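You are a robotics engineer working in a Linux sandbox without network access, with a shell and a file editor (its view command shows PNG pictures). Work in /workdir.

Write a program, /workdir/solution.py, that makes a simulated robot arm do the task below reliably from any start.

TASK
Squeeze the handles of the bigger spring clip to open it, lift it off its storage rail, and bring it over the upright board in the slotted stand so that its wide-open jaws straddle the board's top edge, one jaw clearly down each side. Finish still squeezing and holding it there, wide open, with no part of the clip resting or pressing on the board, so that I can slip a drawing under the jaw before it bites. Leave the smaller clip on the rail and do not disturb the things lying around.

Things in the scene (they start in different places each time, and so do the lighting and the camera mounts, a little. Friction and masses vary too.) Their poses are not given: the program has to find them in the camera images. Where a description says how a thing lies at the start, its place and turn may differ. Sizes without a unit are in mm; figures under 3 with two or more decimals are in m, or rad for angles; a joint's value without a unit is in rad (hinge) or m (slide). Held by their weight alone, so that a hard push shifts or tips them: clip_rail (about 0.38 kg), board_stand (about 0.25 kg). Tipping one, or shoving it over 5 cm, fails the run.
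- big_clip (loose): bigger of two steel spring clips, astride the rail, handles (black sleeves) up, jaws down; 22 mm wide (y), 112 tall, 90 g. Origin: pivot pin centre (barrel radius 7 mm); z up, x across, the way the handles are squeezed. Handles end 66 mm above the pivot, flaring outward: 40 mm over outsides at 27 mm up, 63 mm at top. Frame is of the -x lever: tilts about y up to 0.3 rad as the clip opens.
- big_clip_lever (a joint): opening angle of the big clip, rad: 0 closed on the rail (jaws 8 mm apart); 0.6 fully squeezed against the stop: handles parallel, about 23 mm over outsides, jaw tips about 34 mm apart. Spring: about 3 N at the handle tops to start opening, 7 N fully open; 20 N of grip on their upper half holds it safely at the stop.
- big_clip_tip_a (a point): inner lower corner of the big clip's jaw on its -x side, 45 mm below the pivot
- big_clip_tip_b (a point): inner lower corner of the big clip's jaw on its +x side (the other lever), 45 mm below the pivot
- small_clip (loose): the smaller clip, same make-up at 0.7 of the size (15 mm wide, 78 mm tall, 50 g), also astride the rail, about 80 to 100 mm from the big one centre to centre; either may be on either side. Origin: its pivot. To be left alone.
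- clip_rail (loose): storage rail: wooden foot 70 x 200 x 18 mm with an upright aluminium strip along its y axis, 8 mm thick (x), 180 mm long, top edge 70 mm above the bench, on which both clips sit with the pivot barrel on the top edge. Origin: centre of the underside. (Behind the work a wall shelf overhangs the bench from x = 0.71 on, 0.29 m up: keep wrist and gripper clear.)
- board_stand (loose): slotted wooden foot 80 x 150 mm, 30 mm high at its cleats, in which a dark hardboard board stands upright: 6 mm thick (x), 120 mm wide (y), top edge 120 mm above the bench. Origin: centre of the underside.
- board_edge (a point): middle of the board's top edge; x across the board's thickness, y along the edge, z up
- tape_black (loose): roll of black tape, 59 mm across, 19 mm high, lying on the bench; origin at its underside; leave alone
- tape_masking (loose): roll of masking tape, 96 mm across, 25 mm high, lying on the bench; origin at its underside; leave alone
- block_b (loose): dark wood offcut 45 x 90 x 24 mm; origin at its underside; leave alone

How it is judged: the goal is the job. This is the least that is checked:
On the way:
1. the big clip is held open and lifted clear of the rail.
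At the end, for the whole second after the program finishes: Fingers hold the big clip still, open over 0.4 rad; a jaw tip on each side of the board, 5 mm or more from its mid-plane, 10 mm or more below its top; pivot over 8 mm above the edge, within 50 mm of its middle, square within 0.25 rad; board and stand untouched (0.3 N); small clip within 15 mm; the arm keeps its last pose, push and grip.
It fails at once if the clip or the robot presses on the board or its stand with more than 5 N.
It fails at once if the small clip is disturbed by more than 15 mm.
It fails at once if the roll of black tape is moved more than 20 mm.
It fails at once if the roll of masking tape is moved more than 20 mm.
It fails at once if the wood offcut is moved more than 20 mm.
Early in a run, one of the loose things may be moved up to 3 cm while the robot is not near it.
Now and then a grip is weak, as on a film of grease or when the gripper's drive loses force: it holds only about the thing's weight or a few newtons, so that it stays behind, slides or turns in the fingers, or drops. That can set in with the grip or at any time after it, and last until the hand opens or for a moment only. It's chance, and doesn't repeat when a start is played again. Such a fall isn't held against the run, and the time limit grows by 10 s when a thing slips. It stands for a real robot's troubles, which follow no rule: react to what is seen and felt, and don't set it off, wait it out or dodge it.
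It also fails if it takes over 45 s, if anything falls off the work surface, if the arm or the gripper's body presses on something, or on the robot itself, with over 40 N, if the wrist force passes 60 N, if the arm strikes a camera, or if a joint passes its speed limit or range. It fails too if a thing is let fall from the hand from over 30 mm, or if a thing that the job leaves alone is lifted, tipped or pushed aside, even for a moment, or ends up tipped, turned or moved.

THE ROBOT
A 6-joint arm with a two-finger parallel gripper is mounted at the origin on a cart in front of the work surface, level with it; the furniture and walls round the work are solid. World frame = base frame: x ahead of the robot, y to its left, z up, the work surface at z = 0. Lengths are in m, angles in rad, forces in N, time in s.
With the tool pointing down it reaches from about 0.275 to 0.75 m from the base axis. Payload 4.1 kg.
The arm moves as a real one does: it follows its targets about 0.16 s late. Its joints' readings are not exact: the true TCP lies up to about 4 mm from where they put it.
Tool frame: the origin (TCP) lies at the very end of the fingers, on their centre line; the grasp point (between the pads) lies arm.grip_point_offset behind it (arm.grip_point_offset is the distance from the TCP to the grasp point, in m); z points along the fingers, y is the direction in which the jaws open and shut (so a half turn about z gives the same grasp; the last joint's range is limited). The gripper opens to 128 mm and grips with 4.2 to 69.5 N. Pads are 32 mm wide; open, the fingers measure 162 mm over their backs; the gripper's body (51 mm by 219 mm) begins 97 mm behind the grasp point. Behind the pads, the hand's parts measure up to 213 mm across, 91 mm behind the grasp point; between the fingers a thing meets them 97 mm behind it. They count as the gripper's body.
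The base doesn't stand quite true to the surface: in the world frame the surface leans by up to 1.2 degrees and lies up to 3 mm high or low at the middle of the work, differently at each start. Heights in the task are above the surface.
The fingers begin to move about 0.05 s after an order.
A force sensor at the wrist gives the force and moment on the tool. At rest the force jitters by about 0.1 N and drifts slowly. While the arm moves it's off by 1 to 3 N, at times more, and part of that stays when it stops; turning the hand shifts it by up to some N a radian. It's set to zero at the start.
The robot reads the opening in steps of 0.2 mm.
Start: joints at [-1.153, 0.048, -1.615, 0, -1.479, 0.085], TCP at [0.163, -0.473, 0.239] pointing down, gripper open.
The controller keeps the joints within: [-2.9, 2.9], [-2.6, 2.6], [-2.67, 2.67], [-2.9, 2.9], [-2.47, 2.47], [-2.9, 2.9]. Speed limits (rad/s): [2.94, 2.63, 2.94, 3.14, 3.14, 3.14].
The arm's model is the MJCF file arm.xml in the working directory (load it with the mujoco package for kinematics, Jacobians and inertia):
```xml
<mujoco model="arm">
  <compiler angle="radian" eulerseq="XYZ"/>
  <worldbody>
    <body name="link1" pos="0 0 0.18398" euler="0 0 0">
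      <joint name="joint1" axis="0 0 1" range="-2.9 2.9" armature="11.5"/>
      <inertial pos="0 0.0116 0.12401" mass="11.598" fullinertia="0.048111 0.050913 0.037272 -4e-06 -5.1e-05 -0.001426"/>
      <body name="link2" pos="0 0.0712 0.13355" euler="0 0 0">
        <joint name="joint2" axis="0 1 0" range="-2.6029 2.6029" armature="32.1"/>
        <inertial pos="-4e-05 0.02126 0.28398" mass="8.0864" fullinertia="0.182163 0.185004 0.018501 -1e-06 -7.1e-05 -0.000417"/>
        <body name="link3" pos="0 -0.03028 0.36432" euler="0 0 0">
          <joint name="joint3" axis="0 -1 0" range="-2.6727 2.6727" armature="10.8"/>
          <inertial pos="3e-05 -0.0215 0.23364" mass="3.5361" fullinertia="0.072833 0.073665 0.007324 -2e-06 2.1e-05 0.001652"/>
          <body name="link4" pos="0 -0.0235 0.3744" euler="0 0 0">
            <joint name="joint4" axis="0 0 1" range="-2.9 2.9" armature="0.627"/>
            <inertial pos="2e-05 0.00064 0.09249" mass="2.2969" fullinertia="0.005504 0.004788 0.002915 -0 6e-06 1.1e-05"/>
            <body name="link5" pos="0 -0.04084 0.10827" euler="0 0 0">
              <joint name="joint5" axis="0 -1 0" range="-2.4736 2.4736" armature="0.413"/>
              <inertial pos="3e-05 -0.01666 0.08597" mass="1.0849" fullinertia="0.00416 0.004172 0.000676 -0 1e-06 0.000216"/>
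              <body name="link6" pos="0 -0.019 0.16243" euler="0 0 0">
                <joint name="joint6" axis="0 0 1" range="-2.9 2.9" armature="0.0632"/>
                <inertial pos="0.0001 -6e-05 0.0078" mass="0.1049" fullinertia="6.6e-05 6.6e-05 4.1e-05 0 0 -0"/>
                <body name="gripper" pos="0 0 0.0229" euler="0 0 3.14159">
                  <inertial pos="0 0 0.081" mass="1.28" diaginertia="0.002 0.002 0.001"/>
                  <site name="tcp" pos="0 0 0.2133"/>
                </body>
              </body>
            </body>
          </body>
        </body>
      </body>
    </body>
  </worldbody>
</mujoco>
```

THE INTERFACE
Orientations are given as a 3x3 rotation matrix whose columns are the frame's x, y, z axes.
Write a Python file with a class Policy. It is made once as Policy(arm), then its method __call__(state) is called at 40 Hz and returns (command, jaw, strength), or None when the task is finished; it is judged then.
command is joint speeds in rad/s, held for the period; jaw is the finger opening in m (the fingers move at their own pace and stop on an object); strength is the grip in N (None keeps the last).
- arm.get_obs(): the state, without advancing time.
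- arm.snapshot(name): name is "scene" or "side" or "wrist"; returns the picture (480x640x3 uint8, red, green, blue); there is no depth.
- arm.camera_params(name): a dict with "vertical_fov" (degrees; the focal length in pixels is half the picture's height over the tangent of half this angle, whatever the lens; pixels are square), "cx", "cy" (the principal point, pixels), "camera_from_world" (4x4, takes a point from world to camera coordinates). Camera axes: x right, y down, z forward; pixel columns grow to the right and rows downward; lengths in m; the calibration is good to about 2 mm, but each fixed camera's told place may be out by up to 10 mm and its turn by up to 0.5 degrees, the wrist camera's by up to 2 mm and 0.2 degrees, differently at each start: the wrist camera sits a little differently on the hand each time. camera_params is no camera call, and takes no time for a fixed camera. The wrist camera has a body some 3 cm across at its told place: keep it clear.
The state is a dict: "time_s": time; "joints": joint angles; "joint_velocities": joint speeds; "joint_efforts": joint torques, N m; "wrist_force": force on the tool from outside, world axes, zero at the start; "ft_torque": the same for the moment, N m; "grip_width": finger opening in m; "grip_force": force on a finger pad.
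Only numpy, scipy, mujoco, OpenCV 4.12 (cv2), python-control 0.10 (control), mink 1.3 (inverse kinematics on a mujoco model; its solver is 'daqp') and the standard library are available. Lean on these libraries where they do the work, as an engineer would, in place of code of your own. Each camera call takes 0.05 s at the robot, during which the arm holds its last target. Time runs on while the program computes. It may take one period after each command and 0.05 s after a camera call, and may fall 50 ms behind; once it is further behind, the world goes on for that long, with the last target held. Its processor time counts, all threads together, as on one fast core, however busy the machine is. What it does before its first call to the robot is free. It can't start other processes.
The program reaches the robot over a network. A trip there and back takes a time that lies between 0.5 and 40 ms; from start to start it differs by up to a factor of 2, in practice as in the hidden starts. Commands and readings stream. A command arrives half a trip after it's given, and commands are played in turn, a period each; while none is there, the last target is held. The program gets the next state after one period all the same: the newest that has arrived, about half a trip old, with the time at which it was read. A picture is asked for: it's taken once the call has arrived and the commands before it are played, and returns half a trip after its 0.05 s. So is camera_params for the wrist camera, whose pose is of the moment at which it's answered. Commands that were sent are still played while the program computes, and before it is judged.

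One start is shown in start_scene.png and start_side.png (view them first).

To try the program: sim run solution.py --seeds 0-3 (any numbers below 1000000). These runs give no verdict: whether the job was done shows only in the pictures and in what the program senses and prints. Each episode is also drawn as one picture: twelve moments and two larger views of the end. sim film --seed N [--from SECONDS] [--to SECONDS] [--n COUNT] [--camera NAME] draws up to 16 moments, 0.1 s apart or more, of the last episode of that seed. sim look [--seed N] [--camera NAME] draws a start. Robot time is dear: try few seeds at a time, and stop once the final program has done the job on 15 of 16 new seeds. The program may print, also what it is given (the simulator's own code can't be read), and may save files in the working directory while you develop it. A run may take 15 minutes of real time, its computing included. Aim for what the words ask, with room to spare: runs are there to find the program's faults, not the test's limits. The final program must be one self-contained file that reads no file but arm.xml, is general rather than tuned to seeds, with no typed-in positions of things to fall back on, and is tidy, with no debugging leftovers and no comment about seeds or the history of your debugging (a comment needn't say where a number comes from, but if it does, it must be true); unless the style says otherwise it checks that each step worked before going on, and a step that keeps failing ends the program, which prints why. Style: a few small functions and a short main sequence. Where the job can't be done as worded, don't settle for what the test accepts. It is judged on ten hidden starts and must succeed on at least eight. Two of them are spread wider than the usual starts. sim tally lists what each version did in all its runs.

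View /workdir/start_scene.png

View /workdir/start_side.png

```bash
cd /workdir; ls -la; cat arm.xml | head -5; sim --help; sim run --help; sim look --help; sim film --help; nproc
```

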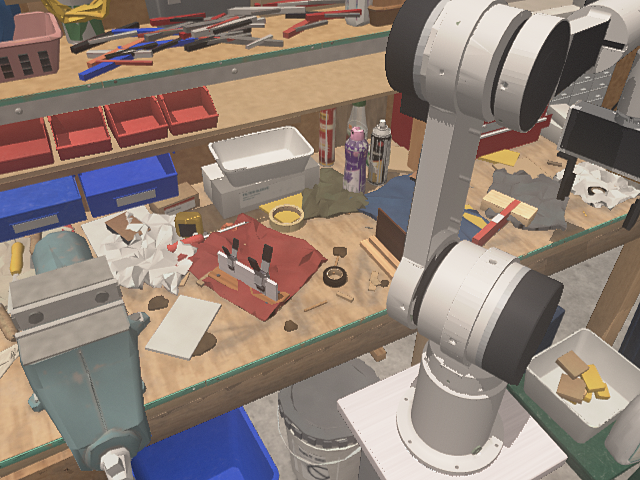

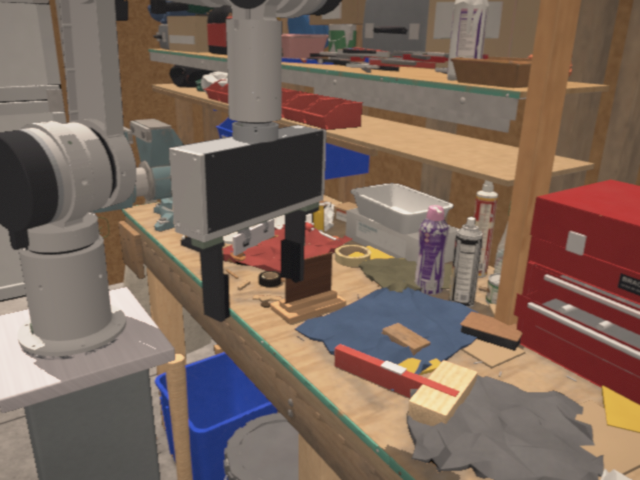

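```text
total 864
drwxr-xr-x  3 agent agent   4096 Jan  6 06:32 .
drwxr-xr-x 23 root  root    4096 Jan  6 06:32 ..
-rw-r--r--  1 agent agent   2093 Jan  1  1970 arm.xml
drwxr-xr-x  2 agent agent   4096 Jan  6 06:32 pics
-rw-r--r--  1 agent agent 502415 Jan  1  1970 start_scene.png
-rw-r--r--  1 agent agent 360723 Jan  1  1970 start_side.png
<mujoco model="arm">
  <compiler angle="radian" eulerseq="XYZ"/>
  <worldbody>
    <body name="link1" pos="0 0 0.18398" euler="0 0 0">
      <joint name="joint1" axis="0 0 1" range="-2.9 2.9" armature="11.5"/>
usage: sim [-h] {run,look,film,tally} ...

positional arguments:
  {run,look,film,tally}

options:
  -h, --help            show this help message and exit
usage: sim run [-h] [--seeds SEEDS] [--film] program

positional arguments:
  program

options:
  -h, --help     show this help message and exit
  --seeds SEEDS
  --film
usage: sim look [-h] [--seed SEED] [--camera CAMERA]

options:
  -h, --help       show this help message and exit
  --seed SEED
  --camera CAMERA
usage: sim film [-h] [--seed SEED] [--from START] [--to STOP] [--n N]
                [--camera CAMERA]

options:
  -h, --help       show this help message and exit
  --seed SEED
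  --from START
  --to STOP
  --n N
  --camera CAMERA
4
```

```bash
cd /workdir; for s in 1 2 3 4 5 6; do sim look --seed $s --camera scene; done; sim look --seed 1 --camera wrist; sim look --seed 1; ls pics; python -c "import matplotlib; print(1)"; python -V
```

```text
picture: /workdir/pics/look_1.png
picture: /workdir/pics/look_2.png
picture: /workdir/pics/look_3.png
picture: /workdir/pics/look_4.png
picture: /workdir/pics/look_5.png
picture: /workdir/pics/look_6.png
picture: /workdir/pics/look_7.png
picture: /workdir/pics/look_8.png
look_1.png
look_2.png
look_3.png
look_4.png
look_5.png
look_6.png
look_7.png
look_8.png
1
Python 3.13.15
```

```bash
cd /workdir; python -c "
import cv2,numpy as np
I=[cv2.imread(f'pics/look_{i}.png') for i in range(1,9)]
print([i.shape for i in I])
cv2.imwrite('m.png',np.vstack([np.hstack(I[0:2]),np.hstack(I[2:4]),np.hstack(I[4:6])]))"
```

View /workdir/m.png

View /workdir/pics/look_7.png

```text
[(480, 640, 3), (480, 640, 3), (480, 640, 3), (480, 640, 3), (480, 640, 3), (480, 640, 3), (480, 640, 3), (480, 640, 3)]
```

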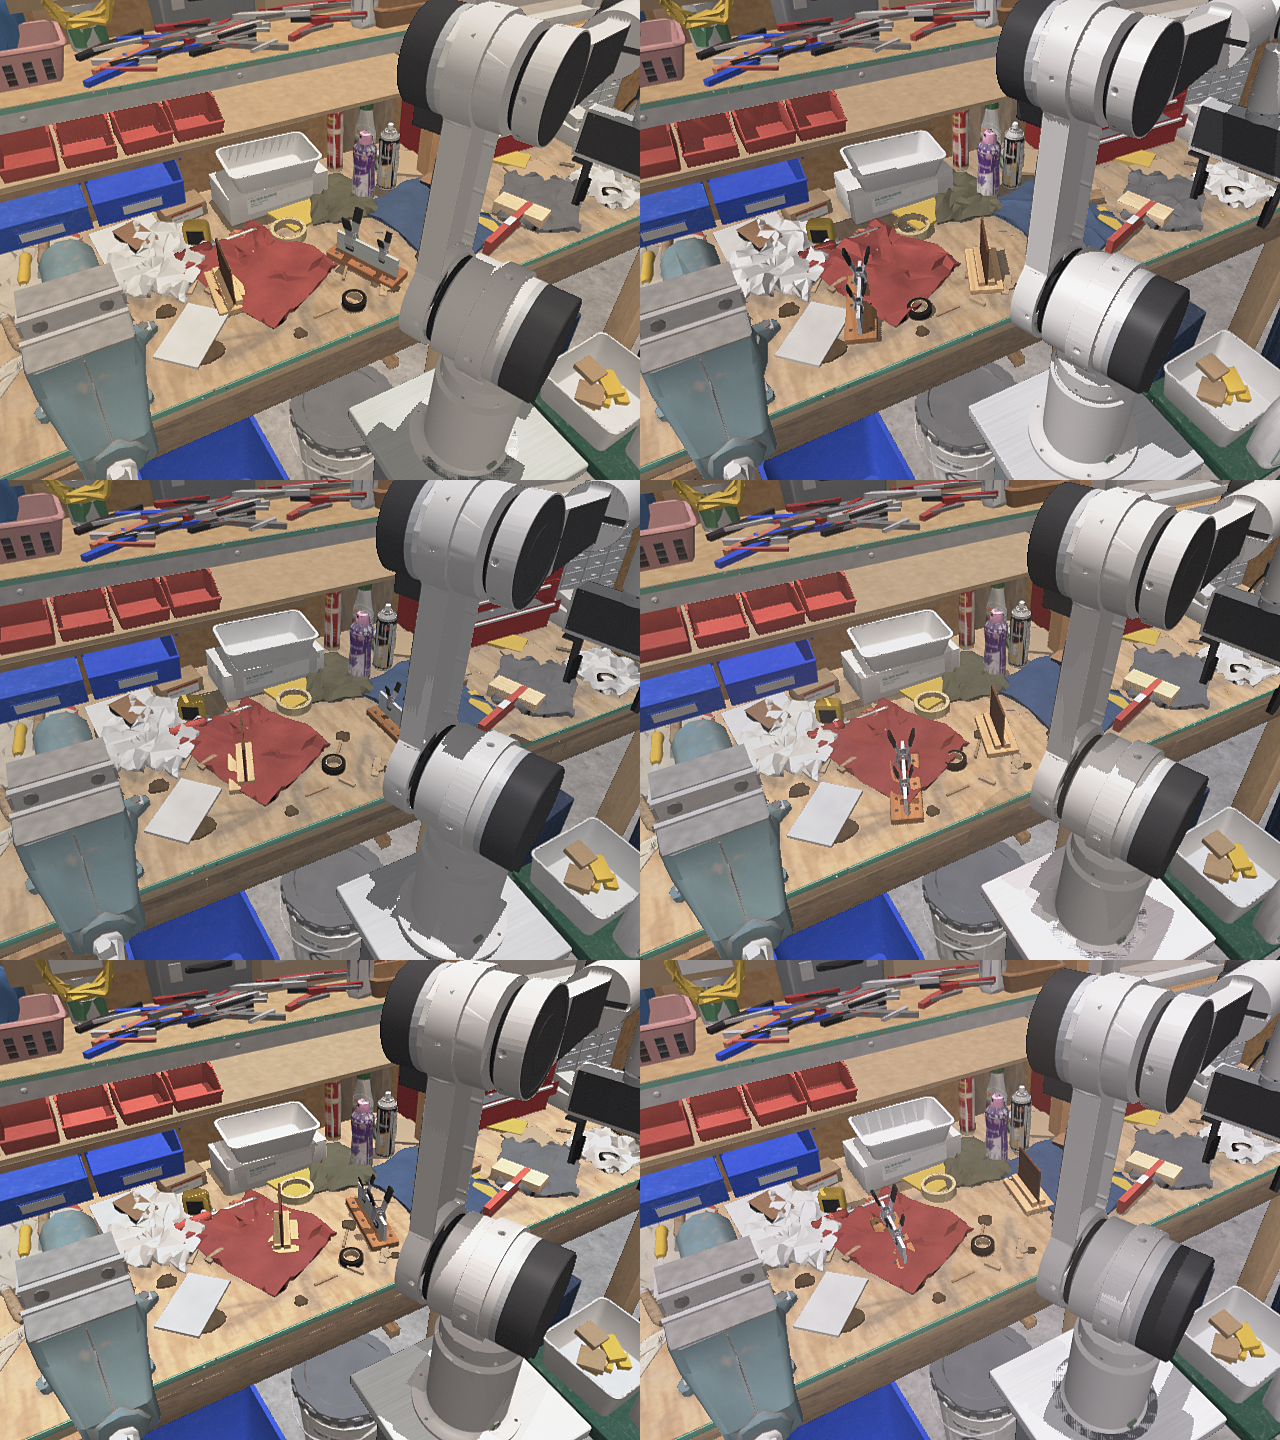

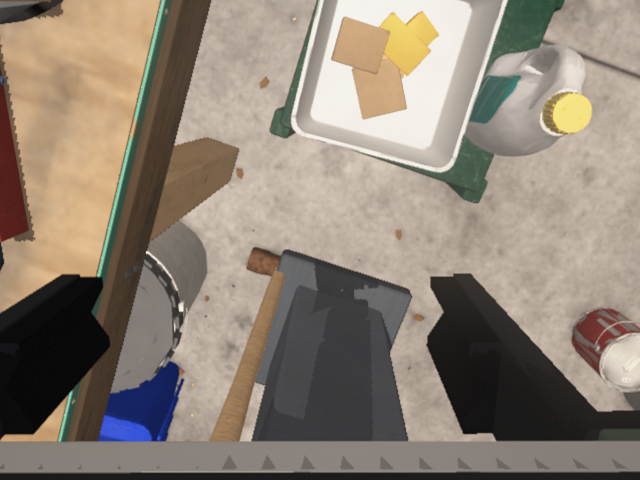

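```bash
cd /workdir; mkdir -p dev; cat > dev/p0.py <<'E'
import numpy as np, mujoco
np.set_printoptions(precision=4,suppress=True)
class Policy:
    def __init__(s,arm):
        s.arm=arm
        print([a for a in dir(arm) if not a.startswith('_')], arm.grip_point_offset)
        st=arm.get_obs(); print(st)
        m=mujoco.MjModel.from_xml_path('arm.xml'); d=mujoco.MjData(m); d.qpos[:]=st['joints']; mujoco.mj_kinematics(m,d)
        T=np.eye(4);T[:3,:3]=d.site_xmat[0].reshape(3,3);T[:3,3]=d.site_xpos[0];print(T)
        for n in ['scene','side','wrist']:
            p=arm.camera_params(n); print(n,p); W=np.linalg.inv(p['camera_from_world']); print(W)
        print(np.linalg.inv(T)@W)
    def __call__(s,st): return None
E
sim run dev/p0.py --seeds 1
```

```text
seed 1: ran (1.3 s)
  peaks (forces smoothed over 0.04 s; joint_speed as a share of its limit): {'wrist_N': 0.03, 'joint_speed': 0.0}
  printed:
    ['IKError', 'camera_params', 'get_obs', 'grip_point_offset', 'snapshot'] 0.0115
    {'time_s': 0.0, 'joints': array([-1.1531,  0.0486, -1.6156,  0.0001, -1.4789,  0.0849]), 'joint_velocities': array([-0.0005,  0.0003, -0.0017, -0.0001,  0.002 ,  0.0014]), 'joint_efforts': array([  0.4903, -32.5469,  30.2939,  -1.3194,   0.0669,   0.0157]), 'wrist_force': array([0., 0., 0.]), 'ft_torque': array([0.008 , 0.0053, 0.003 ]), 'grip_force': 0.0, 'grip_width': 0.128384}
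    [[ 0.3267 -0.9451 -0.0006  0.1631]
     [-0.9451 -0.3267  0.0014 -0.4721]
     [-0.0015  0.0001 -1.      0.2378]
     [ 0.      0.      0.      1.    ]]
    scene {'vertical_fov': 45.584278687493125, 'cx': 325.37472458384104, 'cy': 227.28959166078067, 'camera_from_world': array([[-0.4647, -0.8855,  0.002 ,  0.2578],
           [-0.5561,  0.29  , -0.7788,  0.385 ],
           [ 0.6891, -0.363 , -0.6272,  1.0479],
           [ 0.    ,  0.    ,  0.    ,  1.    ]])}
    [[-0.4647 -0.5561  0.6891 -0.3881]
     [-0.8855  0.29   -0.363   0.4971]
     [ 0.002  -0.7788 -0.6272  0.9566]
     [ 0.      0.      0.      1.    ]]
    side {'vertical_fov': 46.883824093465336, 'cx': 313.9940801812196, 'cy': 236.57858526907123, 'camera_from_world': array([[ 0.8289, -0.5589, -0.0239, -0.4722],
           [-0.2342, -0.3079, -0.9221,  0.1838],
           [ 0.508 ,  0.7699, -0.3862,  1.0987],
           [ 0.    ,  0.    ,  0.    ,  1.    ]])}
    [[ 0.8289 -0.2342  0.508  -0.1236]
     [-0.5589 -0.3079  0.7699 -1.0533]
     [-0.0239 -0.9221 -0.3862  0.5824]
     [ 0.      0.      0.      1.    ]]
    wrist {'vertical_fov': 49.578651481798104, 'cx': 324.79989888447915, 'cy': 237.90100410233086, 'camera_from_world': array([[-0.9452, -0.3266,  0.0012, -0.0233],
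           [-0.3151,  0.9128,  0.2597,  0.4486],
           [-0.0859,  0.2451, -0.9657,  0.5667],
           [ 0.    ,  0.    ,  0.    ,  1.    ]])}
    [[-0.9452 -0.3151 -0.0859  0.168 ]
     [-0.3266  0.9128  0.2451 -0.556 ]
     [ 0.0012  0.2597 -0.9657  0.4308]
     [ 0.      0.      0.      1.    ]]
    [[-0.0001 -0.9661 -0.2582  0.0806]
     [ 1.     -0.0004  0.0011  0.0228]
     [-0.0011 -0.2582  0.9661 -0.1931]
     [ 0.      0.      0.      1.    ]]
1 run
```

```bash
cd /workdir; mkdir -p data; cat > dev/p1.py <<'E'
import numpy as np, mujoco, mink, pickle, time, os
from scipy.spatial.transform import Rotation as Rot
DT=0.025
def down(yaw,tilt=0):
    return Rot.from_euler('z',yaw).as_matrix()@np.diag([1.,-1,-1])@Rot.from_euler('y',tilt).as_matrix()
class Policy:
    def __init__(s,arm):
        s.arm=arm
        s.m=mujoco.MjModel.from_xml_path('arm.xml'); s.cfg=mink.Configuration(s.m)
        s.task=mink.FrameTask('tcp','site',1.,1.)
        s.g=s.main(); s.q=None
    def ik(s,p,R):
        s.cfg.update(s.q.copy()); s.task.set_target(mink.SE3.from_rotation_and_translation(mink.SO3.from_matrix(R),np.array(p,float)))
        for i in range(30):
            v=mink.solve_ik(s.cfg,[s.task],1.,'daqp',damping=1e-3); s.cfg.integrate_inplace(v,1.)
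        return s.cfg.q.copy()
    def goto(s,p,R):
        q1=s.ik(p,R); q0=s.q.copy(); n=int(max(0.6,np.abs(q1-q0).max()*1.875/1.5)/DT)
        print(q1.round(2))
        for i in range(1,n+1):
            u=i/n; q=q0+(q1-q0)*(10*u**3-15*u**4+6*u**5); v=(q-s.q)/DT; s.q=q
            yield v,0.128,20
        for i in range(16):
            if i%3==0: print(i,np.abs(s.st['joints']-s.q).max().round(4),end=' | ')
            yield np.zeros(6),0.128,20
    def main(s):
        out=[]
        for y in (-0.2,0,0.2):
            yield from s.goto([0.44,y,0.33],down(0,0.1))
            for c in (['wrist'] if y!=-0.2 else ['wrist','scene','side']):
                out.append((c,s.arm.snapshot(c),s.arm.camera_params(c),s.st['joints']))
        pickle.dump(out,open(f'data/s{len(os.listdir("data")):02d}_{os.getpid()}.pkl','wb'))
    def __call__(s,st):
        s.st=st
        if s.q is None: s.q=st['joints'].copy()
        return next(s.g,None)
E
sim run dev/p1.py --seeds 1-3; ls data
```

```text
seed 1: ran (4.88 s)
  peaks (forces smoothed over 0.04 s; joint_speed as a share of its limit): {'wrist_N': 3.91, 'joint_speed': 0.5}
  printed:
    [-0.37 -0.1  -1.57  0.04 -1.58 -0.37]
    0 0.0273 | 3 0.0102 | 6 0.0043 | 9 0.0018 | 12 0.0028 | 15 0.0033 | [ 0.11 -0.23 -1.69 -0.01 -1.58  0.11]
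    0 0.0757 | 3 0.0343 | 6 0.0147 | 9 0.0062 | 12 0.0026 | 15 0.004 | [ 0.56 -0.1  -1.58 -0.05 -1.58  0.56]
    0 0.0716 | 3 0.0321 | 6 0.0136 | 9 0.0055 | 12 0.0031 | 15 0.0043 | 
seed 2: ran (4.88 s)
  peaks (forces smoothed over 0.04 s; joint_speed as a share of its limit): {'wrist_N': 3.91, 'joint_speed': 0.5}
  printed:
    [-0.37 -0.1  -1.57  0.04 -1.58 -0.37]
    0 0.0273 | 3 0.0102 | 6 0.0043 | 9 0.0018 | 12 0.0028 | 15 0.0033 | [ 0.11 -0.23 -1.69 -0.01 -1.58  0.11]
    0 0.0757 | 3 0.0343 | 6 0.0147 | 9 0.0062 | 12 0.0026 | 15 0.004 | [ 0.56 -0.1  -1.58 -0.05 -1.58  0.56]
    0 0.0716 | 3 0.0321 | 6 0.0136 | 9 0.0055 | 12 0.0031 | 15 0.0043 | 
seed 3: ran (4.88 s)
  peaks (forces smoothed over 0.04 s; joint_speed as a share of its limit): {'wrist_N': 3.91, 'joint_speed': 0.5}
  printed:
    [-0.37 -0.1  -1.57  0.04 -1.58 -0.37]
    0 0.0273 | 3 0.0102 | 6 0.0043 | 9 0.0018 | 12 0.0028 | 15 0.0033 | [ 0.11 -0.23 -1.69 -0.01 -1.58  0.11]
    0 0.0757 | 3 0.0343 | 6 0.0147 | 9 0.0062 | 12 0.0026 | 15 0.004 | [ 0.56 -0.1  -1.58 -0.05 -1.58  0.56]
    0 0.0716 | 3 0.0321 | 6 0.0136 | 9 0.0055 | 12 0.0031 | 15 0.0043 | 
seed 1 drawn, picture: /workdir/pics/film_4_1.png
seed 2 drawn, picture: /workdir/pics/film_4_2.png
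seed 3 drawn, picture: /workdir/pics/film_4_3.png
3 run
s00_1051.pkl
s01_1053.pkl
s02_1054.pkl
```

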